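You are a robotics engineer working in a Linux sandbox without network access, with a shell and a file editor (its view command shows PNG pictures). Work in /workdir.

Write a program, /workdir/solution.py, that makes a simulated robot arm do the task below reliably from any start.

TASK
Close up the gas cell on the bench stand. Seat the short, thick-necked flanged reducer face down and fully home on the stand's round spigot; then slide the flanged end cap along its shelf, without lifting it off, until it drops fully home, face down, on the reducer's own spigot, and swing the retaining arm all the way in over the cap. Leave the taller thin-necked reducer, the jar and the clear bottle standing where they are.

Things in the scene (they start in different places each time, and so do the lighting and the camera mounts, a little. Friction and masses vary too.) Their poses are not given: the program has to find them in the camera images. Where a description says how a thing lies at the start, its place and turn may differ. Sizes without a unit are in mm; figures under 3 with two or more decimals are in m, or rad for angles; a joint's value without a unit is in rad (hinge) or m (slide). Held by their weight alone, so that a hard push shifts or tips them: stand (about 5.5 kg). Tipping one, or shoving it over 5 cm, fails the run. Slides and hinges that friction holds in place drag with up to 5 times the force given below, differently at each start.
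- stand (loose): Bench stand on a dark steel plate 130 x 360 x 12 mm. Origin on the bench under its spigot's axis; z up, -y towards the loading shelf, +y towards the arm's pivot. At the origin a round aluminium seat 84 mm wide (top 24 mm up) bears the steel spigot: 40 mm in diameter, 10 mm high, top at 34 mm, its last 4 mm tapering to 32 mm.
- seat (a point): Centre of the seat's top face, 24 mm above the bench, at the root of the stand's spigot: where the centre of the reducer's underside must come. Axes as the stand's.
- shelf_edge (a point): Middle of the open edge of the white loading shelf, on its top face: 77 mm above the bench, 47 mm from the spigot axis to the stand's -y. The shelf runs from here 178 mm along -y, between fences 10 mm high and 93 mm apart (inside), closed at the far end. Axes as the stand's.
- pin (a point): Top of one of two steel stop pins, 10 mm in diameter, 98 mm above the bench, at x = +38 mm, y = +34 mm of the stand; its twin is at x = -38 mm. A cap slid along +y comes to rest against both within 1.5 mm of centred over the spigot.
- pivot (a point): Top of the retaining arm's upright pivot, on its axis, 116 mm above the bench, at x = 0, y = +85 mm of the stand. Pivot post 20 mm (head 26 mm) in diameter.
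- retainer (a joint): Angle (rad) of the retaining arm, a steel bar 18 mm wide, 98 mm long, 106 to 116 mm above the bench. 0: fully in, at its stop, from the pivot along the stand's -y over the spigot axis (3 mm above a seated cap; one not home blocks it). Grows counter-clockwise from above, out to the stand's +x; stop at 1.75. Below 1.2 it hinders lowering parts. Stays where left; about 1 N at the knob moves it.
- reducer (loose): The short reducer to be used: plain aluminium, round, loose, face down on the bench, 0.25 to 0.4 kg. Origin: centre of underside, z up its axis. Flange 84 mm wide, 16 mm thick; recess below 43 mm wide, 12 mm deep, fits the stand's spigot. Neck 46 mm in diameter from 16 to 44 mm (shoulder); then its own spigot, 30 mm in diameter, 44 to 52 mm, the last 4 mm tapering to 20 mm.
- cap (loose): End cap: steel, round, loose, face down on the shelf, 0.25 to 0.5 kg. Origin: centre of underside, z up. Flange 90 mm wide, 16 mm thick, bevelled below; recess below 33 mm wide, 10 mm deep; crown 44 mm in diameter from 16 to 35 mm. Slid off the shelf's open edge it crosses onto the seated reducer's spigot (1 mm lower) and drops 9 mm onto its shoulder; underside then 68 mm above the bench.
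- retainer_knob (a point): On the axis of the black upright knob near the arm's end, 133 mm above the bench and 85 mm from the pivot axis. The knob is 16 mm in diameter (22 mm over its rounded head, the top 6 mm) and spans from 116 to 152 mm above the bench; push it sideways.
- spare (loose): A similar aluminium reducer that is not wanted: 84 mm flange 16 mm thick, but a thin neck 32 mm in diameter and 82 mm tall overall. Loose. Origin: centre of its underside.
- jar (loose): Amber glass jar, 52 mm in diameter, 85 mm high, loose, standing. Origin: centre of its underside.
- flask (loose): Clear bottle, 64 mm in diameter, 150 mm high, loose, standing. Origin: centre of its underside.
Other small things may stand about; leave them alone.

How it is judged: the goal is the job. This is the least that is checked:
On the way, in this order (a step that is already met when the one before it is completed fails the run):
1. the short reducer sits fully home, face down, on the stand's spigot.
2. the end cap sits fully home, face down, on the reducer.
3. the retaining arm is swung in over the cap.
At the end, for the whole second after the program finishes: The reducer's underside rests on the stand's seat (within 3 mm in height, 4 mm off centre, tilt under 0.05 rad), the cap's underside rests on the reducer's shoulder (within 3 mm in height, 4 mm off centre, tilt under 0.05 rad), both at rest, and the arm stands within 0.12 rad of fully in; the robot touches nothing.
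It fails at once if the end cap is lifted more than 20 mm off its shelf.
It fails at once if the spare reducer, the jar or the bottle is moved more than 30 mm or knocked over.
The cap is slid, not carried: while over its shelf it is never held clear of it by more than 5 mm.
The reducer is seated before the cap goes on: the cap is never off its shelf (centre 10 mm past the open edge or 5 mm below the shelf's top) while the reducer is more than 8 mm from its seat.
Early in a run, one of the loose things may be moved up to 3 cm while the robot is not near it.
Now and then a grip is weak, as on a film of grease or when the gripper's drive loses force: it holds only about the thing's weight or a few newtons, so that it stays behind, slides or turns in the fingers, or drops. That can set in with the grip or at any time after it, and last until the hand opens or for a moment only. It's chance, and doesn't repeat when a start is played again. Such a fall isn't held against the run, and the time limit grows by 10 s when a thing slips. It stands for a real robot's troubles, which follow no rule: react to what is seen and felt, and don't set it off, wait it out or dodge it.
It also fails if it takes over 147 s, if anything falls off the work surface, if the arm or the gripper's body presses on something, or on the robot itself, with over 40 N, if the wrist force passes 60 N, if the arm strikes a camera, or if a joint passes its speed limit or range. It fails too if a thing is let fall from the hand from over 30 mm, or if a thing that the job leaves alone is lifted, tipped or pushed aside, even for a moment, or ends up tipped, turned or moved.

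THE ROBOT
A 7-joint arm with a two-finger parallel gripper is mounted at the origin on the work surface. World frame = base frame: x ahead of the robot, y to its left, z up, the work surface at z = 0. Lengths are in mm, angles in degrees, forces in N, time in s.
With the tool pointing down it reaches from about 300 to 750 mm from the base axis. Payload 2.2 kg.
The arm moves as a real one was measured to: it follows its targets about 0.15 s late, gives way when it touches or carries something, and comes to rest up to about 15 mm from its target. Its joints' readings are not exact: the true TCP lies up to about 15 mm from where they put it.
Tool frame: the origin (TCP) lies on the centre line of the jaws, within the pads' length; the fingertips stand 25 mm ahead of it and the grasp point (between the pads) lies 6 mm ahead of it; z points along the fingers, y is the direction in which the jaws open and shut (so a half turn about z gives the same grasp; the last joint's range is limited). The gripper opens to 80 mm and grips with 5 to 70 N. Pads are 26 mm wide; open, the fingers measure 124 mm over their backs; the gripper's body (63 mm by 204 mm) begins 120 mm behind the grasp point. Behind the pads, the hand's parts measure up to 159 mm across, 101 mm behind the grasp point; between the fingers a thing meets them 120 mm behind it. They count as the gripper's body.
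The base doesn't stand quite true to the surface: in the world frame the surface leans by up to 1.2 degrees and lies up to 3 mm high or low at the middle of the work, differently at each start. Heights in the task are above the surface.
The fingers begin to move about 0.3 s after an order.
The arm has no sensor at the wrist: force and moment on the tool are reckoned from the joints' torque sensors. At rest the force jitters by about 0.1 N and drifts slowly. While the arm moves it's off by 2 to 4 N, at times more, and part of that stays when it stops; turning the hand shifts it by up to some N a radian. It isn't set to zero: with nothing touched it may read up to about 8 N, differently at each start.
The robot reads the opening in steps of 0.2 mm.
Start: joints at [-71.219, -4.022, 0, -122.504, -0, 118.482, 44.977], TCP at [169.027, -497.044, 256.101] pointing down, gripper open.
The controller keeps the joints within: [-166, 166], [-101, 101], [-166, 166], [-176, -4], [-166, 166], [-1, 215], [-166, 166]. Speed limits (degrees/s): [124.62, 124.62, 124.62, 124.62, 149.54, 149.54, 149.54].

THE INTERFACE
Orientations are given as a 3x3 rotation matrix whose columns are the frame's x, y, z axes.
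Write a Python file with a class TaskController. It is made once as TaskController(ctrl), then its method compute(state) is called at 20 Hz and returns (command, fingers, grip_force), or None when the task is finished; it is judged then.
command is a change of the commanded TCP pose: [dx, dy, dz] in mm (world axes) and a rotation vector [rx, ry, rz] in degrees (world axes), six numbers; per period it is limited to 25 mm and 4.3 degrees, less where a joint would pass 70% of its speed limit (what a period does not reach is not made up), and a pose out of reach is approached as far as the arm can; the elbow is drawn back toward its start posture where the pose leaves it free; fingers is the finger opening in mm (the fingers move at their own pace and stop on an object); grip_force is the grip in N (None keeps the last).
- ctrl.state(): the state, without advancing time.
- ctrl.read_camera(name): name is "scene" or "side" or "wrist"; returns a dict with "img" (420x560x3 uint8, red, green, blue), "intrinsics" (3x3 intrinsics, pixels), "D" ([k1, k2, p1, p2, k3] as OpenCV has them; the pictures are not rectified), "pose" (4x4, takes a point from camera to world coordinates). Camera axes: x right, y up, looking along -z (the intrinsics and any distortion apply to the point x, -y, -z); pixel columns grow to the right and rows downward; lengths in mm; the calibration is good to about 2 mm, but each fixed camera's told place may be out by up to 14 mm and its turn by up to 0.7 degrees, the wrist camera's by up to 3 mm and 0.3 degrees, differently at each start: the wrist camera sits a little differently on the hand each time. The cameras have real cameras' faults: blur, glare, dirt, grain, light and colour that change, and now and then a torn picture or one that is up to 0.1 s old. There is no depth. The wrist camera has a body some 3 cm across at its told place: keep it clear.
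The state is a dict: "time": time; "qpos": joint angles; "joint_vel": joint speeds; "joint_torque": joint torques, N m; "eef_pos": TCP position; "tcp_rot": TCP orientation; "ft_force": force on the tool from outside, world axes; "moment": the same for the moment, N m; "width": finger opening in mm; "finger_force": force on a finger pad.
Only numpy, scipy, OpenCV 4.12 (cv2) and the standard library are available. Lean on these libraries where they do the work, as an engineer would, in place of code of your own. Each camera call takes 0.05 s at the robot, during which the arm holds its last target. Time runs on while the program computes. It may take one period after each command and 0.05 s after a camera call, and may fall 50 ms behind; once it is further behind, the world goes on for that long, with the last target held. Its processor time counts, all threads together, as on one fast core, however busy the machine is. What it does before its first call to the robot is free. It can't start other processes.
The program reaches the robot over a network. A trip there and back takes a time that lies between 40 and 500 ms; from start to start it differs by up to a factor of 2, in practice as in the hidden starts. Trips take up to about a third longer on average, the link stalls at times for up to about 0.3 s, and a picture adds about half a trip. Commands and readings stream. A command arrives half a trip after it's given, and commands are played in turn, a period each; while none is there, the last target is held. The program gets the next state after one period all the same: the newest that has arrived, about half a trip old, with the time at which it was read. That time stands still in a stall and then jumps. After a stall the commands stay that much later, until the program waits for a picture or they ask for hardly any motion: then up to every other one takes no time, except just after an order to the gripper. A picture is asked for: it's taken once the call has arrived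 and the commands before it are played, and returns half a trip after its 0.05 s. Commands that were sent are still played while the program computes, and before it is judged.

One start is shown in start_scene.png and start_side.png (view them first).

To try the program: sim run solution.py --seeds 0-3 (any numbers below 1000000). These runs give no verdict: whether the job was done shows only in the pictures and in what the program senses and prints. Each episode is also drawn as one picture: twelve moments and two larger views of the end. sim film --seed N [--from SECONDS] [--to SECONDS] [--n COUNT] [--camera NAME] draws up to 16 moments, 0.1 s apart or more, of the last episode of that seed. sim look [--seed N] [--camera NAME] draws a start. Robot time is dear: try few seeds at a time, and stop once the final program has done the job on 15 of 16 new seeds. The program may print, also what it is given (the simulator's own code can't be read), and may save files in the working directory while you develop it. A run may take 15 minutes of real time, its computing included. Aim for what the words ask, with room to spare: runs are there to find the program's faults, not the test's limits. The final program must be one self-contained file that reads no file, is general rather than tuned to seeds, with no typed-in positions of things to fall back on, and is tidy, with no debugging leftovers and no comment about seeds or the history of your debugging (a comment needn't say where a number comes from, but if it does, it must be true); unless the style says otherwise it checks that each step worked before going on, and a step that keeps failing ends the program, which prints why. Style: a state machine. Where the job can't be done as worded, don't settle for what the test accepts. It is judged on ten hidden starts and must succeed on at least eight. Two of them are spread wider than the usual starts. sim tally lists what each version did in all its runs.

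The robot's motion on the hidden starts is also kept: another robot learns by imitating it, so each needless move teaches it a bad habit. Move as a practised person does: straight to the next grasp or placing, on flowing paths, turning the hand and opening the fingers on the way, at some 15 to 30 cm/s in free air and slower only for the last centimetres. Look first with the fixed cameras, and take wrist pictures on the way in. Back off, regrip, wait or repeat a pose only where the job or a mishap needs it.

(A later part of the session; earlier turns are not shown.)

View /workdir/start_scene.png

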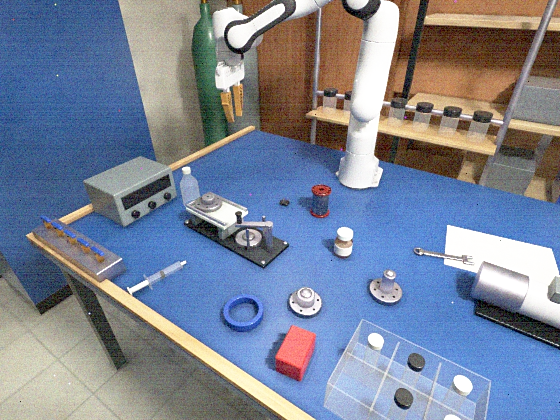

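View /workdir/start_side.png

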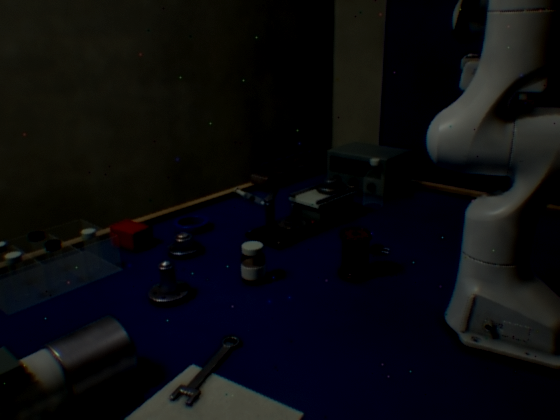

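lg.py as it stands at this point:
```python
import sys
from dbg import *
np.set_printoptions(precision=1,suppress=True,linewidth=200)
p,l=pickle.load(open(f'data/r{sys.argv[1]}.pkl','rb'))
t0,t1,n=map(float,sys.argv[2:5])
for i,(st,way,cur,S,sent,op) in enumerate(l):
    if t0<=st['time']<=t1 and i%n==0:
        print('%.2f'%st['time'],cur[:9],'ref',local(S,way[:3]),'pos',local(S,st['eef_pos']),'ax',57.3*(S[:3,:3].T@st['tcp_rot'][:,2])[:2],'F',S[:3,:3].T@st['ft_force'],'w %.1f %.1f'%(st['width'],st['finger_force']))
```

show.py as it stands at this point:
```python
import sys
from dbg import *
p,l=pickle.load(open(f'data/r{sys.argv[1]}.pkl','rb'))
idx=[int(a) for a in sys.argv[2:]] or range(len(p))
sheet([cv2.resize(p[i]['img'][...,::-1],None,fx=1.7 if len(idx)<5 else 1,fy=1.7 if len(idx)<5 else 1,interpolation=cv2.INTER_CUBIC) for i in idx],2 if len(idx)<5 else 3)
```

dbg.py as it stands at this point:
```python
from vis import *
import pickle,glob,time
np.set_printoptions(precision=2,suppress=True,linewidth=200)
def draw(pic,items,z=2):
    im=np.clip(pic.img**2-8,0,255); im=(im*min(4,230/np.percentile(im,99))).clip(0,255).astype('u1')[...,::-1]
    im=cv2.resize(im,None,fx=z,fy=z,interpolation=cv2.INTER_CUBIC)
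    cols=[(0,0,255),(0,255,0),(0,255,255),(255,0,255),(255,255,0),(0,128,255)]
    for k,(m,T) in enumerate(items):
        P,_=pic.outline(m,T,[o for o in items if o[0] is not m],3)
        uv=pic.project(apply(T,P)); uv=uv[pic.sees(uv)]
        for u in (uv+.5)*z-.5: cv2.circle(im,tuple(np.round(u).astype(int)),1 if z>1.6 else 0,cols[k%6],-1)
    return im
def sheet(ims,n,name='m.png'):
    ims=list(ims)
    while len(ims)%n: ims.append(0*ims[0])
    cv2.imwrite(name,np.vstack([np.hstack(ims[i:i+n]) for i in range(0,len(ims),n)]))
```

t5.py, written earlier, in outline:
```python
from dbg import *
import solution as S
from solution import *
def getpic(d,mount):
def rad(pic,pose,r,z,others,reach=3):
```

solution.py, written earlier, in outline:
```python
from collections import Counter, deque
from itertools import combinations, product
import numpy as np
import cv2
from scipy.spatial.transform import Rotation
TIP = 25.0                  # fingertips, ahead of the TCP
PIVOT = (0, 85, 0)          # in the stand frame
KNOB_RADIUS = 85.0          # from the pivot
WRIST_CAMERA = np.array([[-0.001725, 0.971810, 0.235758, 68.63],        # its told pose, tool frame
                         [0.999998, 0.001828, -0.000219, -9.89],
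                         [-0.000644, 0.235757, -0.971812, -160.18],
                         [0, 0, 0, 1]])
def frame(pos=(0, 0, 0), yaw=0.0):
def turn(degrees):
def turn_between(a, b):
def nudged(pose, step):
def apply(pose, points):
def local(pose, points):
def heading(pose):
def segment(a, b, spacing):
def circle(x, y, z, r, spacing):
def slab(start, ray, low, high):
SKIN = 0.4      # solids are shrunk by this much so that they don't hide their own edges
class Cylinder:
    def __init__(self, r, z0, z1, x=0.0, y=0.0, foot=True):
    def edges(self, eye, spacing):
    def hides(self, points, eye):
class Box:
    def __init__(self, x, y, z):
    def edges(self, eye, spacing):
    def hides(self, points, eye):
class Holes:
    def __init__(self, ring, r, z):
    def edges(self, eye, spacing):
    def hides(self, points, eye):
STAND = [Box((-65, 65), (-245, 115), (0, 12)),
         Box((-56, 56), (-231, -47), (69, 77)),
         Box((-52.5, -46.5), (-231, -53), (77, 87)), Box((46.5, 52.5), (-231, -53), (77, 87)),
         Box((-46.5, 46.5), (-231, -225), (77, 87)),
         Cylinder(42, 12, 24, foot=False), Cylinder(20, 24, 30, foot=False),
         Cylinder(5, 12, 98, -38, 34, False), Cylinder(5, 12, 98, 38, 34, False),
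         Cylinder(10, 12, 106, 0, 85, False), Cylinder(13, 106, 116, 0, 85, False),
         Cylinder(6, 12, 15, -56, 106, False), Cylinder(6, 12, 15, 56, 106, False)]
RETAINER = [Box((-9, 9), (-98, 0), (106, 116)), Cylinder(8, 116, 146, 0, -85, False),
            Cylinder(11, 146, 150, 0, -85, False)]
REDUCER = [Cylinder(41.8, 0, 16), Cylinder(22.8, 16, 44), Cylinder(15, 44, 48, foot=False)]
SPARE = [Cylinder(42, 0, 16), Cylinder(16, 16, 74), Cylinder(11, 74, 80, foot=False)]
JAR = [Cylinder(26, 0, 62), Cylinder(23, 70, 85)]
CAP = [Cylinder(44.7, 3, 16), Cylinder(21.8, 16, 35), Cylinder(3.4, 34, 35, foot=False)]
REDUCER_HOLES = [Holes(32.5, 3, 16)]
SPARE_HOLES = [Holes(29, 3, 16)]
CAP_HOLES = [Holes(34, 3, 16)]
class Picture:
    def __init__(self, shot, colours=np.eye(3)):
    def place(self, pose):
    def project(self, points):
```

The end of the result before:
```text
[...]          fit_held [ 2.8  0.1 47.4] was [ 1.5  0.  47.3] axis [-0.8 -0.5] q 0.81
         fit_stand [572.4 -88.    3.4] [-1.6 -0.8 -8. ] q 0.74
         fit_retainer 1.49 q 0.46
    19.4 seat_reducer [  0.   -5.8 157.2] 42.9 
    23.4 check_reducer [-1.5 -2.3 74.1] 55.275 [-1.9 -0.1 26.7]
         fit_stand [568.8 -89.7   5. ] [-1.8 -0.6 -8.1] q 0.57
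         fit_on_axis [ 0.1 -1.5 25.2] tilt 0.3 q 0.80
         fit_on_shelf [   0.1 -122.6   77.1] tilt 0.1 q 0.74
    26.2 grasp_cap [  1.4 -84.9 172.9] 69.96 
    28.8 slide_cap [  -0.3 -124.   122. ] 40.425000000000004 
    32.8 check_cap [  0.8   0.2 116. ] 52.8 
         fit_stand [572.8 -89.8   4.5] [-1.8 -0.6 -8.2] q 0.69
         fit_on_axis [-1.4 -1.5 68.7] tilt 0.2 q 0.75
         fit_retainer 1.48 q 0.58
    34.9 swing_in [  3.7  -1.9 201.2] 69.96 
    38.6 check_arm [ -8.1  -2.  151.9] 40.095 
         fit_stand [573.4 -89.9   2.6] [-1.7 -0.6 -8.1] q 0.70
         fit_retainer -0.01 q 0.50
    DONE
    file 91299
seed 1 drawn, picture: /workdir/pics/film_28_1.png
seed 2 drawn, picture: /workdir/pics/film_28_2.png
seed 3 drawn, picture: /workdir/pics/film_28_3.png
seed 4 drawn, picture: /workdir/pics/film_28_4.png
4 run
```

```bash
cd /workdir; python3 lg.py 84944 14 17.6 3; echo; python3 lg.py 84944 33.5 38.5 3; echo;  python3 lg.py 72997 13 16.5 3; echo;python3 lg.py 82351 27 33 3; echo;python3 lg.py 82351 18.5 23 3; python3 show.py 72997 3 4 5 6
```

View /workdir/m.png

```text
14.12 grasp_red ref [-14.2 226.7  52.9] pos [-16.1 224.9  55.9] ax [-0.3  0.1] F [-2.5  5.7  0.3] w 70.0 0.0
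14.26 grasp_red ref [-14.2 226.7  52.9] pos [-15.7 225.1  53.1] ax [-0.2  0.1] F [-2.4  5.5  0.7] w 70.0 0.0
14.41 grasp_red ref [-14.2 226.7  52.9] pos [-15.5 225.2  52.5] ax [-0.2  0.1] F [-2.8  5.7  0.6] w 70.0 0.0
14.57 grasp_red ref [-14.2 226.7  52.9] pos [-15.4 225.2  52.5] ax [-0.2  0.2] F [-3.   5.6  0.5] w 70.0 0.0
14.72 grasp_red ref [-14.2 226.7  52.9] pos [-15.4 225.2  52.5] ax [-0.2  0.2] F [-2.8  5.7  0.5] w 65.3 0.0
14.82 grasp_red ref [-14.2 226.7  52.9] pos [-15.4 225.2  52.5] ax [-0.2  0.2] F [-2.8  5.5  0.6] w 55.9 0.0
14.99 grasp_red ref [-14.2 226.7  52.9] pos [-16.  225.3  52.1] ax [-0.2  0.1] F [-6.6  5.3  6.4] w 42.9 45.0
15.18 carry_red ref [-14.2 226.7  53. ] pos [-16.  225.3  52.1] ax [-0.2  0.1] F [-3.8  5.5  1. ] w 42.9 20.9
15.32 carry_red ref [-14.2 226.7  56.6] pos [-16.  225.3  52.1] ax [-0.2  0.1] F [-3.8  5.6  1.1] w 43.2 17.9
15.47 carry_red ref [-14.2 226.7  71.6] pos [-16.  225.3  52.1] ax [-0.2  0.1] F [-3.9  5.5  1.1] w 43.2 17.9
15.62 carry_red ref [-14.2 226.7  98. ] pos [-16.  225.3  52.1] ax [-0.2  0.1] F [-3.7  5.5  0.8] w 43.2 17.9
15.78 carry_red ref [-14.2 226.7 127.9] pos [-16.  225.3  52.1] ax [-0.2  0.1] F [-3.7  5.6  0.9] w 43.2 17.9
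15.91 carry_red ref [-14.1 225.  156.6] pos [-16.  225.3  52.1] ax [-0.2  0.1] F [-3.7  5.9 -0.3] w 43.2 17.9
16.04 carry_red ref [-13.3 212.8 177.2] pos [-15.5 225.4  54.1] ax [-0.1  0.2] F [-4.6  5.5 -2.8] w 43.1 17.9
16.23 carry_red ref [-11.5 184.2 185. ] pos [-13.9 225.   70.7] ax [-0.1  0.1] F [-4.5  4.4 -4.5] w 40.6 17.8
16.38 carry_red ref [-11.5 184.2 185. ] pos [ -9.5 225.3 102.1] ax [0.4 0.1] F [-2.9  3.9 -2.2] w 28.7 0.0
16.52 carry_red ref [-11.5 184.2 185. ] pos [ -9.8 224.9 134.6] ax [0.5 0.1] F [-3.1  5.2 -1.7] w 28.0 0.0
16.62 carry_red ref [-11.5 184.2 185. ] pos [-11.1 224.1 156.3] ax [0.5 0.1] F [-2.9  5.9 -0.9] w 28.0 0.0
16.72 carry_red ref [-11.5 184.2 185. ] pos [-12.  221.4 171.6] ax [0.5 0.1] F [-3.9  6.7 -0.5] w 28.0 0.0
16.96 carry_red ref [-11.5 184.2 185. ] pos [ -9.5 184.2 190.1] ax [ 0.2 -0.2] F [-3.2  4.7  0.5] w 28.0 0.0
17.12 carry_red ref [-11.5 184.2 185. ] pos [-10.8 175.6 187.3] ax [-0.3 -0. ] F [-2.6  4.9  0.4] w 28.2 0.0
17.27 carry_red ref [-11.5 184.2 185. ] pos [-13.3 180.6 185.7] ax [-0.5  0. ] F [-2.7  4.7  0.7] w 39.6 0.0
17.41 find_redu ref [-11.5 184.2 185.1] pos [-13.4 181.1 185.7] ax [-0.5  0. ] F [-2.5  4.3  0.1] w 52.8 0.0
17.52 find_redu ref [-11.7 185.  187.6] pos [-13.4 181.1 185.7] ax [-0.5  0. ] F [-2.4  4.4  0.4] w 63.7 0.0

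33.59 grasp_cap ref [  -0.2 -121.1  124. ] pos [  -1.9 -122.3  124.3] ax [-0.4  0.1] F [-4.6  4.9  0.4] w 70.0 0.0
33.69 grasp_cap ref [  -0.2 -121.1  124. ] pos [  -1.4 -122.4  122.2] ax [-0.3  0. ] F [-4.3  4.7  0.5] w 70.0 0.0
33.83 grasp_cap ref [  -0.2 -121.1  124. ] pos [  -0.9 -122.5  122.3] ax [-0.2  0. ] F [-4.5  5.1  0.7] w 70.0 0.0
34.07 grasp_cap ref [  -0.2 -121.1  124. ] pos [  -0.9 -122.5  122.3] ax [-0.2  0. ] F [-4.5  4.8  0.4] w 69.8 0.0
34.19 grasp_cap ref [  -0.2 -121.1  124. ] pos [  -0.9 -122.5  122.3] ax [-0.2  0. ] F [-4.4  4.9  0.3] w 60.7 0.0
34.37 grasp_cap ref [  -0.2 -121.1  124. ] pos [  -0.9 -122.5  122.3] ax [-0.2  0. ] F [-8.8  4.9  1.4] w 43.6 2.0
34.52 grasp_cap ref [  -0.2 -121.1  124. ] pos [  -1.1 -122.5  122.1] ax [-0.2  0. ] F [-6.9  4.7  3.6] w 37.8 45.0
34.63 slide_cap ref [  -0.2 -120.6  124. ] pos [  -1.1 -122.5  122.1] ax [-0.2  0. ] F [-7.   4.8  3.8] w 37.8 45.0
34.81 slide_cap ref [  -0.1 -114.6  123.8] pos [  -1.1 -122.5  122.1] ax [-0.2  0. ] F [-6.7  4.8  3.6] w 37.8 45.0
34.97 slide_cap ref [  -0.1 -100.   123.4] pos [  -1.1 -122.5  122.1] ax [-0.2  0. ] F [-6.9  4.6  3.6] w 37.8 45.0
35.11 slide_cap ref [ -0.1 -82.1 122.8] pos [  -1.1 -122.5  122.1] ax [-0.2  0. ] F [-6.9  4.7  3.6] w 37.8 45.0
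35.22 slide_cap ref [ -0.1 -64.1 122.3] pos [  -1.1 -122.5  122.1] ax [-0.2  0. ] F [-6.9  4.7  3.6] w 37.8 45.0
35.39 slide_cap ref [ -0.  -46.2 121.7] pos [  -1.1 -122.4  122.1] ax [-0.2  0. ] F [-6.8  4.4  2.5] w 37.8 45.0
35.52 slide_cap ref [ -0.  -30.3 121.2] pos [  -1.  -121.7  122.2] ax [-0.3 -0.2] F [-5.2  0.8  1.1] w 37.8 45.0
35.72 slide_cap ref [ -0.  -19.7 120.9] pos [   0.7 -107.   122.5] ax [-0.2 -0.3] F [-4.3 -0.9  1.7] w 37.8 45.0
35.86 slide_cap ref [  0.  -12.7 120.7] pos [  1.9 -87.3 123. ] ax [-0.2 -0.4] F [-3.3  0.5  2.2] w 37.8 45.0
36.01 slide_cap ref [  0.   -5.9 120.5] pos [  2.2 -69.1 123.5] ax [-0.1 -0.5] F [-3.7 -1.1  3.1] w 37.8 45.0
36.16 slide_cap ref [  0.    0.5 120.2] pos [  2.  -53.3 124.1] ax [-0.  -0.6] F [-3.6 -2.   3.2] w 37.8 45.0
36.28 slide_cap ref [  0.    4.6 119.2] pos [  1.8 -40.2 123.9] ax [-0.  -0.7] F [-3.6 -0.6  3.6] w 37.8 45.0
36.46 slide_cap ref [  0.    4.8 117.1] pos [  1.6 -27.5 124.1] ax [ 0.1 -0.7] F [-3.3 -1.7  3.9] w 37.8 45.0
36.58 slide_cap ref [ -0.    3.2 113.9] pos [  1.5 -23.3 124.1] ax [ 0.1 -0.8] F [-2.9 -2.6  3.1] w 37.8 45.0
36.73 slide_cap ref [ -0.    1.6 111.1] pos [  1.4 -18.1 124.1] ax [ 0.1 -0.8] F [-3.1 -3.1  3.8] w 37.8 45.0
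36.90 slide_cap ref [ -0.    1.  110.1] pos [  1.5 -10.8 124.1] ax [ 0.2 -0.9] F [-4.  -4.2  5.4] w 37.8 45.0
37.07 slide_cap ref [  0.    1.  110.1] pos [  1.6  -9.1 124.5] ax [ 0.2 -1.1] F [-3.6 -5.2  6.4] w 37.8 45.0
37.22 slide_cap ref [  0.1   0.6 110.6] pos [  1.6  -9.4 124.2] ax [ 0.2 -1.2] F [-3.9 -5.8  8. ] w 37.8 45.0
37.27 slide_cap ref [  1.2  -6.8 120.7] pos [  1.4  -9.8 123.9] ax [ 0.2 -1.2] F [-3.8 -5.   8.8] w 37.8 45.0
37.48 slide_cap ref [  1.6  -9.4 124.2] pos [  1.3 -10.5 123.5] ax [ 0.3 -1.2] F [-4.2 -2.1 12.6] w 37.8 45.0
37.66 slide_cap ref [  1.6  -9.4 124.2] pos [  1.3 -10.5 123.5] ax [ 0.3 -1.2] F [-4.5 -1.8 13.1] w 37.8 45.0
37.71 slide_cap ref [  1.6  -9.4 124.2] pos [  1.3 -10.5 123.5] ax [ 0.3 -1.2] F [-4.4 -1.9 13. ] w 37.8 45.0
37.95 slide_cap ref [  1.6  -9.4 124.2] pos [  1.4 -10.8 123.6] ax [ 0.3 -1.2] F [-4.5 -0.  11.4] w 37.8 45.0
38.09 slide_cap ref [  1.6  -9.4 124.2] pos [  1.4 -11.7 124.4] ax [ 0.3 -0.8] F [-1.9  3.8 -0.1] w 39.3 24.3
38.26 check_cap ref [  1.6  -9.4 124.9] pos [  0.1 -12.  124.3] ax [ 0.  -0.3] F [-1.6  3.7 -0.6] w 53.5 0.0
38.40 check_cap ref [  1.6  -9.4 132.8] pos [ -0.4 -11.8 124.1] ax [-0.1 -0.2] F [-1.3  3.3 -0.6] w 67.2 0.0

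13.12 grasp_red ref [  8.4 244.7  53.7] pos [  6.9 242.4  53.9] ax [-0.3  0.1] F [-2.  -0.8  0.9] w 70.0 0.0
13.24 grasp_red ref [  8.4 244.7  53.7] pos [  7.  242.7  53.1] ax [-0.3  0.1] F [-1.8 -1.   1. ] w 70.0 0.0
13.42 grasp_red ref [  8.4 244.7  53.7] pos [  7.1 242.8  53.1] ax [-0.2  0.1] F [-1.9 -0.9  0.8] w 70.0 0.0
13.57 grasp_red ref [  8.4 244.7  53.7] pos [  7.1 242.8  53.2] ax [-0.2  0.1] F [-1.9 -0.8  0.9] w 63.0 0.0
13.71 grasp_red ref [  8.4 244.7  53.7] pos [  7.1 242.8  53.2] ax [-0.2  0.1] F [-2.1 -0.8  1.1] w 50.2 0.5
13.84 grasp_red ref [  8.4 244.7  53.7] pos [  6.4 243.   52.7] ax [-0.3  0.1] F [-5.3 -2.3  7.2] w 42.9 45.0
14.02 carry_red ref [  8.4 244.7  54.2] pos [  6.4 243.   52.7] ax [-0.3  0.1] F [-2.7 -1.2  2. ] w 43.7 11.3
14.18 carry_red ref [  8.4 244.7  60.9] pos [  6.3 243.   52.7] ax [-0.3  0.1] F [-2.7 -0.9  2.1] w 44.1 9.6
14.31 carry_red ref [  8.4 244.7  80.3] pos [  6.3 243.   52.6] ax [-0.3  0.1] F [-2.5 -0.8  1.9] w 44.1 9.6
14.46 carry_red ref [  8.4 244.7 108.7] pos [  6.3 243.   52.6] ax [-0.3  0.1] F [-2.5 -0.9  2. ] w 44.1 9.6
14.57 carry_red ref [  8.4 244.6 138.6] pos [  6.3 243.   52.6] ax [-0.3  0.1] F [-2.5 -0.8  2.1] w 44.1 9.6
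14.69 carry_red ref [  8.3 240.5 165.4] pos [  6.3 243.   52.7] ax [-0.3  0.1] F [-2.6 -0.6 -0. ] w 44.1 9.6
14.93 carry_red ref [  7.7 222.3 181.4] pos [  7.  243.7  64.6] ax [-0.2  0.1] F [-4.  -1.2 -4. ] w 43.2 9.6
14.93 carry_red ref [  6.6 189.  185.6] pos [  7.  243.7  64.6] ax [-0.2  0.1] F [-4.  -1.2 -4. ] w 43.2 9.6
15.23 carry_red ref [  6.2 176.3 185.7] pos [ 13.5 245.6 127. ] ax [0.4 0.3] F [-1.  -1.9 -0.3] w 28.0 0.0
15.38 carry_red ref [  6.2 176.3 185.7] pos [ 12.  244.2 155.6] ax [0.4 0.3] F [-0.1 -1.   0.3] w 28.0 0.0
15.53 carry_red ref [  6.2 176.3 185.7] pos [  9.8 239.4 170.7] ax [0.2 0.2] F [-0.3 -0.6 -2.4] w 28.0 0.0
15.67 carry_red ref [  6.2 176.3 185.7] pos [ 11.1 226.1 180.2] ax [ 0.1 -0.1] F [0.9 1.9 0.2] w 28.0 0.0
15.78 carry_red ref [  6.2 176.3 185.7] pos [ 13.8 203.2 187. ] ax [ 0.2 -0.1] F [1.5 1.  0.8] w 28.0 0.0
15.95 carry_red ref [  6.2 176.3 185.7] pos [ 11.7 168.1 187.9] ax [-0.2 -0.1] F [ 0.4 -3.4  1.4] w 28.0 0.0
16.10 carry_red ref [  6.2 176.3 185.7] pos [  7.4 169.9 186.2] ax [-0.5 -0.1] F [ 0.2 -2.7  0.5] w 30.2 0.0
16.24 carry_red ref [  6.2 176.3 185.7] pos [  5.5 172.9 185.4] ax [-0.6 -0.1] F [-0.1 -3.   1.1] w 42.9 0.0
16.39 find_redu ref [  6.2 176.3 186.1] pos [  5.5 172.9 185.4] ax [-0.6 -0.1] F [-0.2 -3.3  1.3] w 57.8 0.0

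27.09 grasp_cap ref [   0.2 -160.7  124. ] pos [  -0.1 -161.9  122.5] ax [-0.2  0.1] F [-3.9 -2.3 -1.6] w 70.0 0.0
27.25 grasp_cap ref [   0.2 -160.7  124. ] pos [  -0.1 -161.9  122.5] ax [-0.2  0.1] F [-3.8 -2.2 -1.5] w 70.0 0.0
27.39 grasp_cap ref [   0.2 -160.7  124. ] pos [  -0.1 -161.9  122.5] ax [-0.2  0.1] F [-4.  -2.1 -1.8] w 59.9 0.0
27.52 grasp_cap ref [   0.2 -160.7  124. ] pos [  -0.1 -161.9  122.5] ax [-0.2  0.1] F [-7.7 -2.3 -0.6] w 46.9 2.1
27.71 grasp_cap ref [   0.2 -160.7  124. ] pos [  -1.  -161.8  121.9] ax [-0.3  0.1] F [-7.1 -1.9  3. ] w 40.3 45.0
27.83 slide_cap ref [   0.2 -160.2  124. ] pos [  -1.  -161.8  121.9] ax [-0.3  0.1] F [-7.2 -2.   3.1] w 40.3 45.0
27.98 slide_cap ref [   0.2 -154.3  123.9] pos [  -1.  -161.8  121.9] ax [-0.3  0.1] F [-7.3 -1.9  3.5] w 40.3 45.0
28.06 slide_cap ref [   0.1 -139.7  123.5] pos [  -1.1 -161.8  121.8] ax [-0.3  0.1] F [-7.4 -1.9  3.4] w 40.3 45.0
28.24 slide_cap ref [   0.1 -121.7  123.1] pos [  -1.1 -161.8  121.9] ax [-0.3  0.1] F [-7.2 -1.9  3.4] w 40.3 45.0
28.38 slide_cap ref [   0.1 -103.8  122.7] pos [  -1.1 -161.8  121.9] ax [-0.3  0.1] F [-7.1 -1.8  3.2] w 40.3 45.0
28.58 slide_cap ref [  0.1 -85.8 122.3] pos [  -1.  -161.8  121.9] ax [-0.3  0. ] F [-6.8 -2.4  2.7] w 40.3 45.0
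28.77 slide_cap ref [  0.  -67.8 121.9] pos [  -1.  -160.8  121.9] ax [-0.4 -0.3] F [-3.4 -6.7 -0.9] w 40.3 45.0
28.88 slide_cap ref [  0.  -49.8 121.4] pos [  -0.1 -153.7  122.1] ax [-0.4 -0.4] F [-2.3 -7.  -1.3] w 40.3 45.0
28.99 slide_cap ref [  0.  -33.2 121. ] pos [   0.8 -141.   122.4] ax [-0.3 -0.3] F [-2.1 -5.9 -1.1] w 40.3 45.0
29.13 slide_cap ref [  0.  -21.5 120.7] pos [   1.1 -121.9  122.9] ax [-0.2 -0.3] F [-1.5 -6.3 -1. ] w 40.3 45.0
29.33 slide_cap ref [  0.  -14.  120.5] pos [  1.1 -98.8 123.5] ax [-0.2 -0.4] F [-2.7 -6.4 -0.2] w 40.3 45.0
29.51 slide_cap ref [  0.   -7.3 120.3] pos [  1.6 -80.8 123.9] ax [-0.1 -0.7] F [-3.  -8.9  4.7] w 40.3 45.0
29.66 slide_cap ref [  0.   -0.7 120. ] pos [  2.2 -65.2 124.6] ax [ 0.1 -0.8] F [-2.8 -8.4  3.8] w 40.3 45.0
29.80 slide_cap ref [  0.    4.  119.3] pos [  1.9 -46.8 124.9] ax [ 0.1 -0.7] F [-2.6 -7.4  2.9] w 40.3 45.0
29.90 slide_cap ref [ -0.    5.  117.4] pos [  1.2 -35.3 124.9] ax [ 0.1 -0.6] F [-3.3 -6.4  1.2] w 40.3 45.0
30.01 slide_cap ref [ -0.    3.5 114.3] pos [  0.6 -27.7 125. ] ax [ 0.2 -0.6] F [-3.1 -6.8  2. ] w 40.3 45.0
30.24 slide_cap ref [  0.    1.8 111.3] pos [  0.5 -20.3 125.1] ax [ 0.2 -0.7] F [-2.8 -7.6  2.5] w 40.3 45.0
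30.35 slide_cap ref [  0.    1.1 110. ] pos [  0.6 -15.8 125.1] ax [ 0.2 -0.7] F [-2.9 -7.4  3.1] w 40.3 45.0
30.56 slide_cap ref [  0.    1.  109.9] pos [  0.7  -7.  124.7] ax [ 0.3 -0.7] F [-2.5 -7.1  2.3] w 40.3 45.0
30.63 slide_cap ref [  0.    1.  109.9] pos [  0.4  -4.8 123.9] ax [ 0.2 -0.7] F [-2.3 -3.2  1.4] w 40.3 45.0
30.63 slide_cap ref [  0.    1.  109.9] pos [  0.4  -4.8 123.9] ax [ 0.2 -0.7] F [-2.3 -3.2  1.4] w 40.3 45.0
31.00 slide_cap ref [  0.    1.  109.9] pos [ -0.3  -0.6 116.9] ax [ 0.  -0.6] F [-6.6 -1.5  9.2] w 40.3 45.0
31.10 slide_cap ref [ -0.2  -0.  114.5] pos [ -0.3  -0.6 116.9] ax [ 0.  -0.6] F [-6.3 -1.5  9.5] w 40.3 45.0
31.27 slide_cap ref [ -0.3  -0.6 116.9] pos [ -0.3  -0.6 116.9] ax [-0.  -0.5] F [-6.  -1.7  9.4] w 40.3 45.0
31.44 slide_cap ref [ -0.3  -0.6 116.9] pos [ -0.3  -0.6 116.9] ax [-0.  -0.4] F [-5.9 -1.8  9.3] w 40.3 45.0
31.57 slide_cap ref [ -0.3  -0.6 116.9] pos [ -0.3  -0.6 116.9] ax [-0.  -0.4] F [-5.9 -2.   9.1] w 40.3 45.0
31.71 slide_cap ref [ -0.3  -0.6 116.9] pos [ -0.3  -0.6 116.9] ax [-0.  -0.3] F [-5.7 -1.9  9.3] w 40.3 45.0
31.91 slide_cap ref [ -0.3  -0.6 116.9] pos [ -0.3  -0.7 117. ] ax [-0.  -0.3] F [-4.6 -0.8  4.3] w 40.3 45.0
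32.04 slide_cap ref [ -0.3  -0.6 116.9] pos [ -0.4  -0.8 117.1] ax [-0.1 -0.2] F [-3.1 -0.3  1.5] w 42.1 4.7
32.21 check_cap ref [ -0.3  -0.6 117.5] pos [ -0.4  -0.8 117.2] ax [-0.1 -0.1] F [-2.4  0.1 -2.3] w 56.8 0.0
32.33 check_cap ref [ -0.3  -0.6 125.5] pos [ -0.4  -0.7 117.2] ax [-0.1 -0.1] F [-2.2  0.1 -2.2] w 68.0 0.0
32.48 check_cap ref [ -0.1  -0.6 145. ] pos [ -0.4  -0.7 117.2] ax [-0.1 -0.1] F [-2.4  0.1 -2.1] w 70.0 0.0
32.63 check_cap ref [  2.1  -0.4 168.5] pos [ -0.4  -0.8 117.2] ax [-0.1 -0.1] F [-2.5 -0.1 -2.1] w 70.0 0.0
32.80 check_cap ref [  6.7  -0.2 188.8] pos [ -0.4  -0.9 117.2] ax [-0.1 -0.1] F [-2.6  0.1 -2.1] w 70.0 0.0
32.92 check_cap ref [  9.6  -0.  198.6] pos [ -0.4  -0.9 117.2] ax [-0.1 -0.1] F [-2.7  0.1 -2.1] w 70.0 0.0

18.52 seat_redu ref [  2.   -4.6 157.4] pos [  2.5  -5.8 156.5] ax [-0.5 -0. ] F [-2.9  0.7 -5.2] w 42.9 45.0
18.65 seat_redu ref [  0.9  -4.9 153.9] pos [  2.5  -5.8 156.5] ax [-0.5 -0. ] F [-2.8  0.7 -5.2] w 42.9 45.0
18.80 seat_redu ref [  0.2  -5.1 148.7] pos [  2.5  -5.8 156.5] ax [-0.5 -0. ] F [-2.7  0.6 -5.2] w 42.9 45.0
18.95 seat_redu ref [  0.1  -5.1 141. ] pos [  2.5  -5.8 156.5] ax [-0.5 -0. ] F [-2.8  0.8 -5.2] w 42.9 45.0
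18.97 seat_redu ref [  0.1  -5.1 132.7] pos [  2.5  -5.8 156.5] ax [-0.5 -0. ] F [-2.8  0.8 -5.2] w 42.9 45.0
19.25 seat_redu ref [  0.1  -5.1 124.5] pos [  1.4  -5.7 155.1] ax [-0.6  0.1] F [-2.   0.9 -4.8] w 42.9 45.0
19.42 seat_redu ref [  0.1  -5.1 116.2] pos [ -0.5  -6.1 151.6] ax [-0.7  0.2] F [-1.4  0.8 -5.4] w 42.9 45.0
19.56 seat_redu ref [  0.1  -5.1 108. ] pos [ -0.8  -6.2 149.5] ax [-0.7  0.2] F [-1.6  1.2 -4.6] w 42.9 45.0
19.70 seat_redu ref [ 0.1 -5.1 99.7] pos [ -1.5  -6.2 143.8] ax [-0.7  0.2] F [-2.3  0.6 -4.1] w 42.9 45.0
19.85 seat_redu ref [ 0.1 -5.1 91.5] pos [ -1.9  -6.3 134.5] ax [-0.8  0.2] F [-2.4  0.6 -4.7] w 42.9 45.0
19.99 seat_redu ref [ 0.1 -5.1 83.2] pos [ -1.8  -6.4 126. ] ax [-0.8  0.2] F [-1.8  1.3 -5.4] w 42.9 45.0
20.12 seat_redu ref [ 0.1 -5.1 75. ] pos [ -1.6  -6.4 118.9] ax [-0.8  0.1] F [-2.5  0.8 -5.5] w 42.9 45.0
20.29 seat_redu ref [ 0.1 -5.1 67.6] pos [ -1.7  -6.5 110.1] ax [-0.8  0.1] F [-2.8  0.6 -5.3] w 42.9 45.0
20.47 seat_redu ref [ 0.1 -5.1 64.5] pos [ -1.8  -6.6 100.5] ax [-0.8  0.1] F [-2.3  0.7 -5.1] w 42.9 45.0
20.60 seat_redu ref [ 0.1 -5.1 64.4] pos [-1.9 -6.7 93.1] ax [-0.8  0.1] F [-2.2  0.7 -5.2] w 42.9 45.0
20.77 seat_redu ref [ 0.1 -5.1 64.4] pos [-1.9 -6.8 84. ] ax [-0.8  0.1] F [-2.2  0.7 -4.9] w 42.9 45.0
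20.92 seat_redu ref [ 0.1 -5.1 64.4] pos [-1.8 -6.8 76. ] ax [-0.7  0. ] F [-3.2  1.4 -0.3] w 42.9 45.0
20.96 seat_redu ref [ 0.1 -5.1 64.4] pos [-1.5 -6.4 74.8] ax [-0.7  0.1] F [-3.9  1.5  2.6] w 42.9 45.0
21.22 seat_redu ref [ 0.1 -5.1 64.4] pos [-1.7 -4.4 69.5] ax [-0.6  0.1] F [-6.4  2.9  4.7] w 42.9 45.0
21.35 seat_redu ref [-0.5 -4.9 66.1] pos [-1.7 -4.4 69.5] ax [-0.6  0.1] F [-6.4  2.6  4.8] w 42.9 45.0
21.47 seat_redu ref [-1.7 -4.4 69.5] pos [-1.7 -4.4 69.5] ax [-0.6  0.1] F [-6.5  2.5  4.8] w 42.9 45.0
21.63 seat_redu ref [-1.7 -4.4 69.5] pos [-1.7 -4.4 69.5] ax [-0.6  0.1] F [-6.4  2.4  4.9] w 42.9 45.0
21.80 seat_redu ref [-1.7 -4.4 69.5] pos [-1.7 -4.4 69.5] ax [-0.6  0.1] F [-6.4  2.4  5. ] w 42.9 45.0
21.97 seat_redu ref [-1.7 -4.4 69.5] pos [-1.7 -4.4 69.5] ax [-0.6  0.1] F [-6.6  2.3  5.3] w 42.9 45.0
22.06 seat_redu ref [-1.7 -4.4 69.5] pos [-1.7 -4.4 69.5] ax [-0.6  0.2] F [-6.   2.   4.2] w 42.9 45.0
22.16 seat_redu ref [-1.7 -4.4 69.5] pos [-1.7 -4.4 69.6] ax [-0.6  0.2] F [-3.9  1.7  0.2] w 42.9 45.0
22.38 check_red ref [-1.7 -4.4 69.9] pos [-2.2 -5.2 69.3] ax [-0.7  0.2] F [-1.5  1.4 -2. ] w 56.3 0.0
22.48 check_red ref [-1.7 -4.4 75.3] pos [-2.6 -5.6 69. ] ax [-0.7  0.1] F [-3.   1.  -1.1] w 65.3 0.6
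22.72 check_red ref [-1.7 -4.4 90.8] pos [-3.7 -5.6 69.1] ax [-0.9  0.1] F [-2.3  0.6 -2.1] w 70.0 0.5
22.87 check_red ref [ -1.7  -4.4 113.5] pos [-3.7 -5.6 69.1] ax [-0.9  0.2] F [-2.5  0.5 -1.9] w 70.0 0.5
22.92 check_red ref [ -1.7  -4.9 137.1] pos [-3.7 -5.6 69.1] ax [-0.9  0.2] F [-2.6  0.6 -1.7] w 70.0 0.6
```

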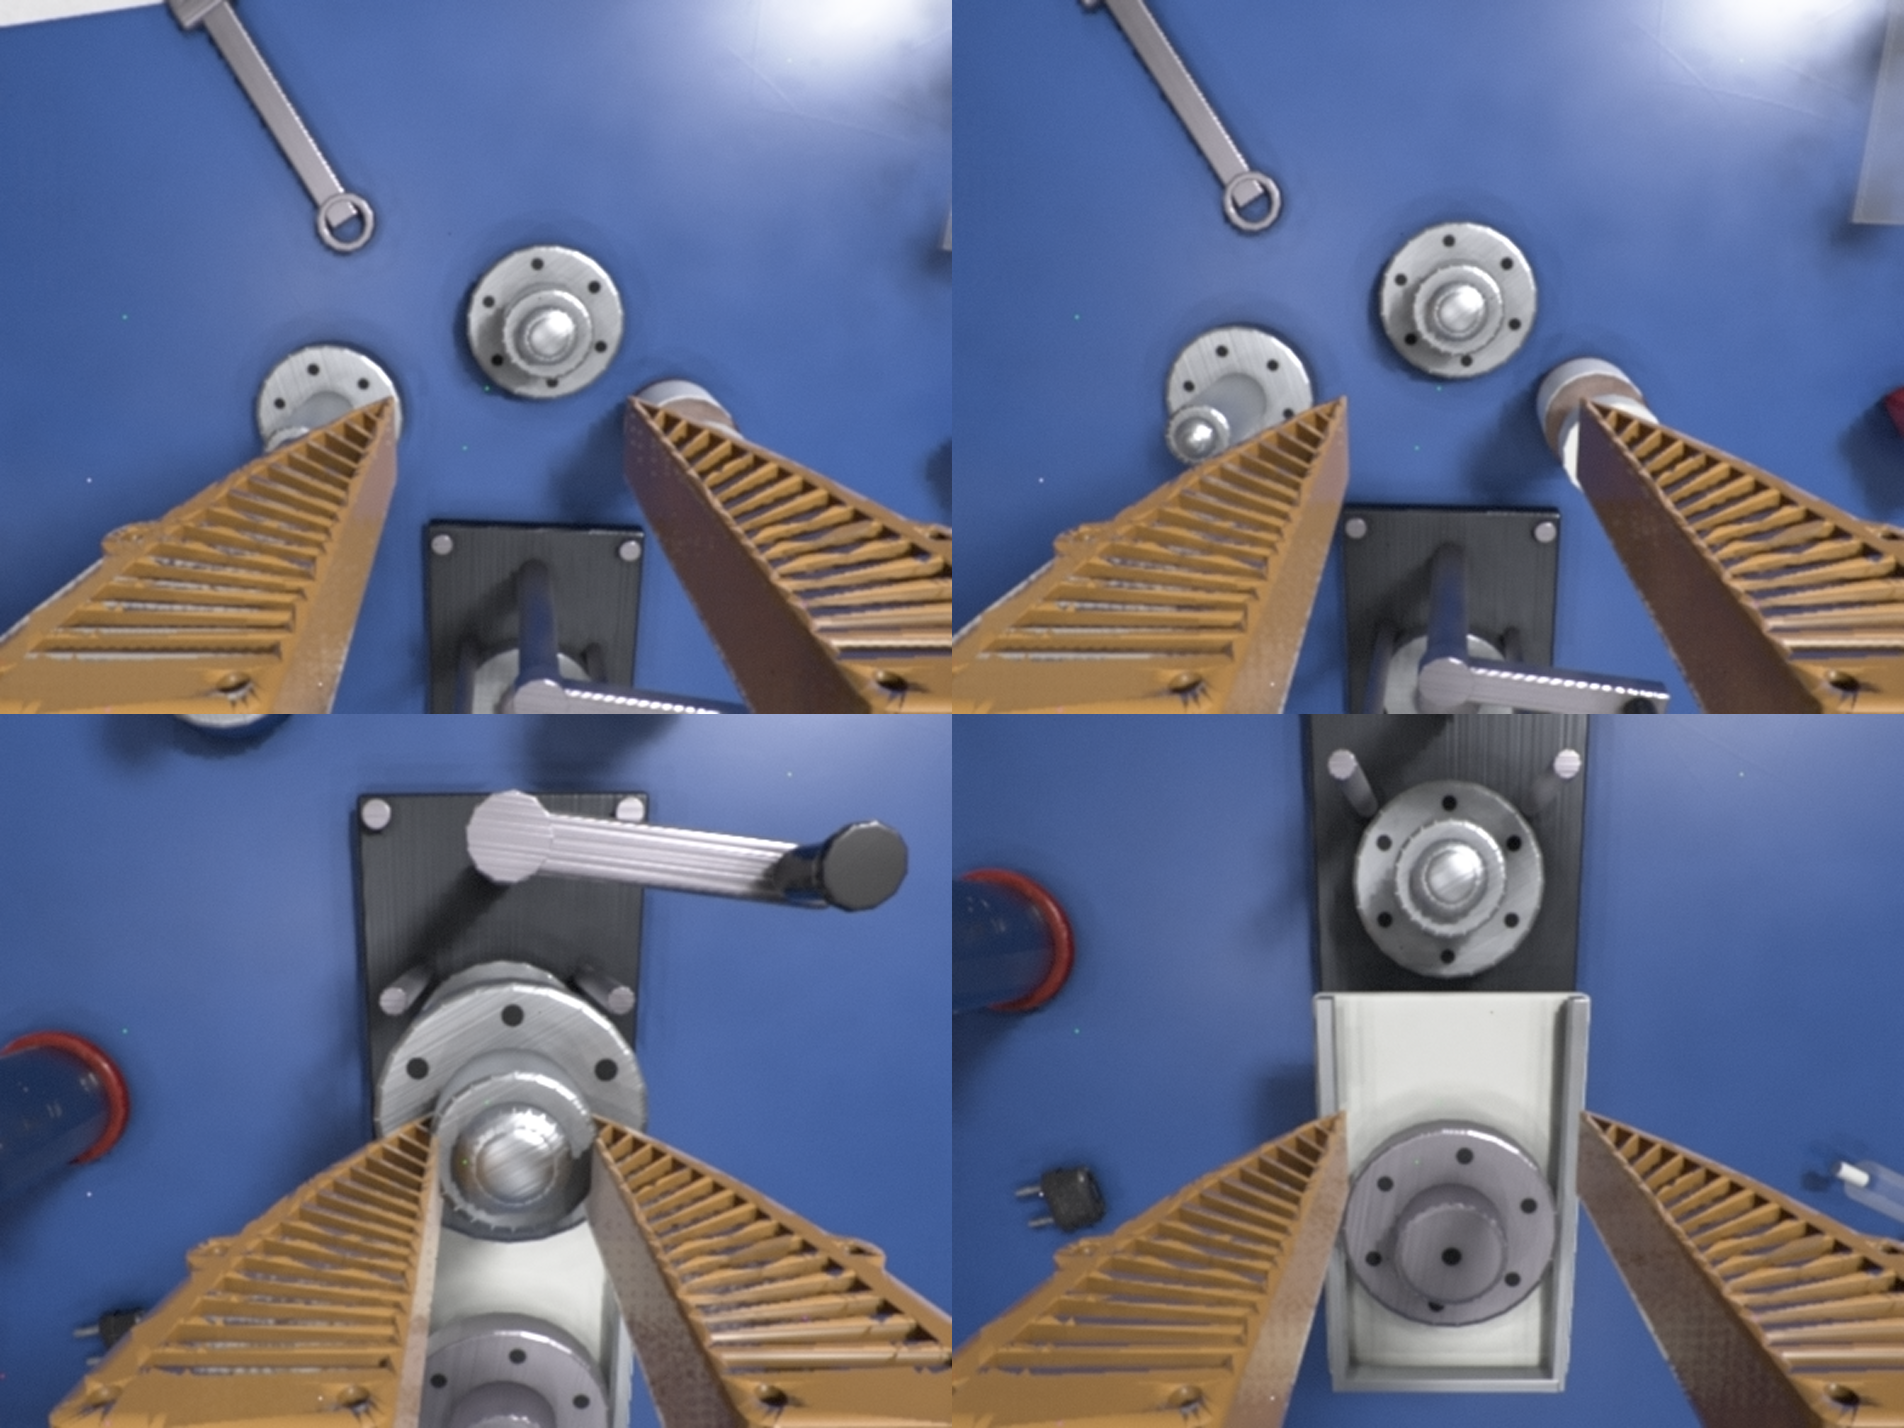

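```bash
cd /workdir; cat > cal.py <<'E'
from dbg import *
from solution import *
from t5 import getpic
from scipy.optimize import least_squares
import os
def q_at(q,tool):
    q=np.radians(q)
    for _ in range(3):
        T,J,_=kinematics(q);q=q+np.linalg.pinv(J)@np.r_[(tool[:3,3]-T[:3,3])/1000,np.radians(turn_between(T[:3,:3],tool[:3,:3]))]
    return q
runs=[]
for f in sorted(glob.glob('data/[pr]*')+glob.glob('old/r*')):
    p,l=pickle.load(open(f,'rb'));obs=[]
    W=[d for d in p if d['name']=='wrist']
    if 'old/r84944' in f: W=W[:5]
    ms=[calibrate_mount(d,d['pose']@np.linalg.inv(WRIST_CAMERA),Fingers(d['state']['width'])) for d in W if d['state']['finger_force']<1]
    ms=np.array([m[:3,3] for m in ms if m is not None]);mount=frame(np.median(ms,0));print(f,np.median(ms,0),ms.std(0))
    s,T0=survey_stand(Picture(p[0]));S=None;red=None;grasp=None
    for i,d in enumerate(W):
        pic,tool=getpic(d,mount);q=q_at(d['state']['qpos'],tool);C=tool@mount@WRIST_CAMERA
        oth=[(REDUCER,tool@d['in_hand'])] if d.get('st')=='aim_reducer' else [(CAP,S@frame((0,0,68)))] if d.get('st') in('check_cap','check_arm') else []
        T,ql=fit_stand(pic,T0 if S is None else S,60 if S is None else 20,(10,10,10,2,2,3),oth)
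        if S is None: S=T
        P=pic.outline(STAND,T,oth,12)[0];P=P[pic.sees(pic.project(apply(T,P)))]
        if ql>.45 and len(P)>60 and d.get('st')!='find_reducer': P=P[::len(P)//20];obs.append((q,P,local(C,apply(T,P))))
        if d.get('st')=='find_reducer':
            g=d['stand'].copy();g[:3,3]=np.r_[d['cands'][0][:2],g[2,3]];R=find_reducer(pic,g,d['stand'],d['angle']);red=(q,local(C,R[:3,3]))
        if d.get('st')=='aim_reducer':
            H,_=fit_held(pic,tool,d['in_hand']);n=[a[2] for a in l];k=max(j for j in range(1,len(l)) if n[j]=='carry_reducer' and n[j-1]!=n[j])
            grasp=(red,np.radians(l[k][0]['qpos']),local(tool,H[:3,3]))
    runs.append((f,mount,S,obs,grasp))
pickle.dump(runs,open('cal.pkl','wb'))
E
python3 cal.py; cat > cal2.py <<'E'
from dbg import *
from solution import *
from scipy.optimize import least_squares
runs=pickle.load(open('cal.pkl','rb'))
def res(x,runs,show=False):
    dq=np.radians(x[:7]);out=[x[:7]/2]
    for k,(f,mount,S,obs,g) in enumerate(runs):
        y=x[7+9*k:16+9*k];St=nudged(S,y[:6]);M=nudged(mount,np.r_[0,0,0,y[6:]]);e=[]
        for q,P,Pc in obs:
            c=local(kinematics(q+dq)[0]@M@WRIST_CAMERA,apply(St,P));r=378*(c[:,:2]/c[:,2:]-Pc[:,:2]/Pc[:,2:]);out.append(r.ravel()/3);e.append(np.sqrt((r**2).mean()))
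        ge=None
        if g:
            (q,c),qg,h=g;ge=local(kinematics(qg+dq)[0],apply(kinematics(q+dq)[0]@M@WRIST_CAMERA,c))-h;out.append(ge*[1,0.5,.4])
        out+=[y[6:]/.15,St[:2,2]*57.3/.6]
        if show: print(f,np.array(e),ge,'tilt',turn_between(np.eye(3),St[:3,:3])[:2],'z %.1f'%St[2,3],St[:2,3]-S[:2,3])
    return np.concatenate(out)
n=len(runs)
x=np.zeros(7+9*n);r=least_squares(lambda y:res(np.r_[np.zeros(7),y],runs),x[7:]);print(r.cost);res(np.r_[np.zeros(7),r.x],runs,1)
r=least_squares(res,x,args=(runs,));print(r.cost,r.x[:7],np.sqrt(np.diag(np.linalg.inv(r.jac.T@r.jac)))[:7]);res(r.x,runs,1)
for a in runs: print(a[0],least_squares(res,np.zeros(16),args=([a],)).x[:7])
E
python3 cal2.py
```

```text
data/p0.pkl [ 1.3  -0.8   0.83] [0.51 0.21 0.64]
data/p1.pkl [ 1.47 -0.59  0.25] [0.13 0.04 0.3 ]
data/p2.pkl [1.05 2.13 0.71] [0.24 0.08 0.4 ]
data/p3.pkl [-0.8  -0.42  1.04] [0.06 0.02 0.71]
data/r72997.pkl [-0.98 -0.31  0.96] [0.56 0.15 0.36]
data/r82351.pkl [ 1.45 -0.54  0.43] [0.08 0.02 0.23]
data/r84944.pkl [0.64 2.11 0.23] [0.12 0.09 0.37]
data/r91299.pkl [-1.07 -0.2  -0.64] [0.14 0.09 0.07]
old/r68256.pkl [ 1.03 -0.72  0.79] [0.03 0.11 0.22]
old/r84944.pkl [0.68 1.97 0.8 ] [0.13 0.1  0.07]
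358.16509148476536
data/p0.pkl [0.93 0.57 0.58] None tilt [-0.2  -0.63] z 6.7 [0.71 2.64]
data/p1.pkl [1.74 2.6  0.94 1.02] None tilt [-0.38 -1.1 ] z 4.4 [0.52 2.86]
data/p2.pkl [1.69 2.55 1.25 1.29] None tilt [-0.75 -0.4 ] z 1.0 [1.43 2.72]
data/p3.pkl [1.51 2.53 1.09 1.27] None tilt [-0.49 -1.5 ] z 1.4 [0.31 3.24]
data/r72997.pkl [2.04 2.79 1.29 1.22 1.48 1.51] [-3.3   2.07  2.45] tilt [-0.93 -1.28] z 2.3 [-3.86  3.03]
data/r82351.pkl [1.59 1.18 2.   0.63 0.79] [-2.15  1.28  3.32] tilt [-0.43 -0.89] z 3.7 [-3.05  2.92]
data/r84944.pkl [1.43 1.25 2.2  0.49 0.52 0.59 0.47] [-2.49  1.05  0.44] tilt [-0.97  0.03] z 4.2 [-2.97  2.59]
data/r91299.pkl [1.37 1.59 2.38 0.88 1.21] [-0.6   1.15 -0.05] tilt [-1.41 -0.2 ] z 4.7 [-1.79  2.88]
old/r68256.pkl [1.33 1.7  1.83 0.86 0.75] [-1.86  1.3   1.06] tilt [-0.56 -0.33] z 6.7 [-1.57  2.74]
old/r84944.pkl [1.4  1.45 0.78] [-1.89  1.39  1.03] tilt [-0.95 -0.09] z 2.9 [-2.33  2.61]
37.95020494238286 [ 0.    0.52  0.47 -0.03  1.17 -0.61  0.71] [1.99 0.19 0.33 0.2  0.11 0.16 0.17]
data/p0.pkl [0.9  0.49 0.39] None tilt [ 0.37 -0.05] z -1.1 [-9.21 13.25]
data/p1.pkl [0.34 0.34 0.19 0.25] None tilt [ 0.3  -0.25] z -1.8 [-8.29 13.24]
data/p2.pkl [1.27 0.66 0.49 0.36] None tilt [-0.16  0.61] z -5.2 [-7.35 12.46]
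data/p3.pkl [1.25 0.56 0.53 0.41] None tilt [ 0.14 -0.66] z -4.1 [-8.15 14.03]
data/r72997.pkl [0.43 0.52 0.66 0.39 0.49 0.54] [-0.83 -0.34  2.31] tilt [-0.27 -0.7 ] z -2.9 [-10.19  12.95]
data/r82351.pkl [0.29 0.31 0.39 0.19 0.24] [-0.36 -1.12  3.41] tilt [ 0.13 -0.2 ] z -3.0 [-9.84 14.24]
data/r84944.pkl [0.4  0.34 0.3  0.13 0.19 0.23 0.31] [-0.08 -0.88  0.27] tilt [-0.29  0.74] z -3.1 [-11.3  14. ]
data/r91299.pkl [0.27 0.43 0.94 0.25 0.76] [ 0.02 -1.61  0.48] tilt [-0.7   0.39] z -1.8 [-6.98 14.71]
old/r68256.pkl [0.42 0.59 0.4  0.29 0.37] [-0.38 -1.09  1.44] tilt [0.12 0.15] z 0.3 [-5.35 15.22]
old/r84944.pkl [0.36 0.38 0.18] [-0.31 -1.38  1.37] tilt [-0.15  0.6 ] z -4.6 [-11.11  14.37]
data/p0.pkl [ 0.    0.97  0.48 -0.31  0.45  0.52  0.32]
data/p1.pkl [ 0.    1.05  0.04  0.08  0.92 -0.52  0.91]
data/p2.pkl [ 0.   -0.1  -0.48  0.51  0.95 -0.98  0.89]
data/p3.pkl [-0.    1.24  1.39  0.53  1.05 -0.84  0.63]
data/r72997.pkl [ 0.    0.61 -0.55 -0.11  1.16 -0.78  0.75]
data/r82351.pkl [ 0.    0.51  0.41 -0.1   1.13 -0.75  0.62]
data/r84944.pkl [-0.   -0.29 -0.02 -0.56  1.22 -0.32  0.85]
data/r91299.pkl [-0.    0.54  0.4  -0.42  1.12 -0.46  1.11]
old/r68256.pkl [ 0.    0.62 -0.64 -0.3   0.99 -0.3   1.02]
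old/r84944.pkl [ 0.    0.22 -0.13  0.2   1.28 -0.36  0.73]
```

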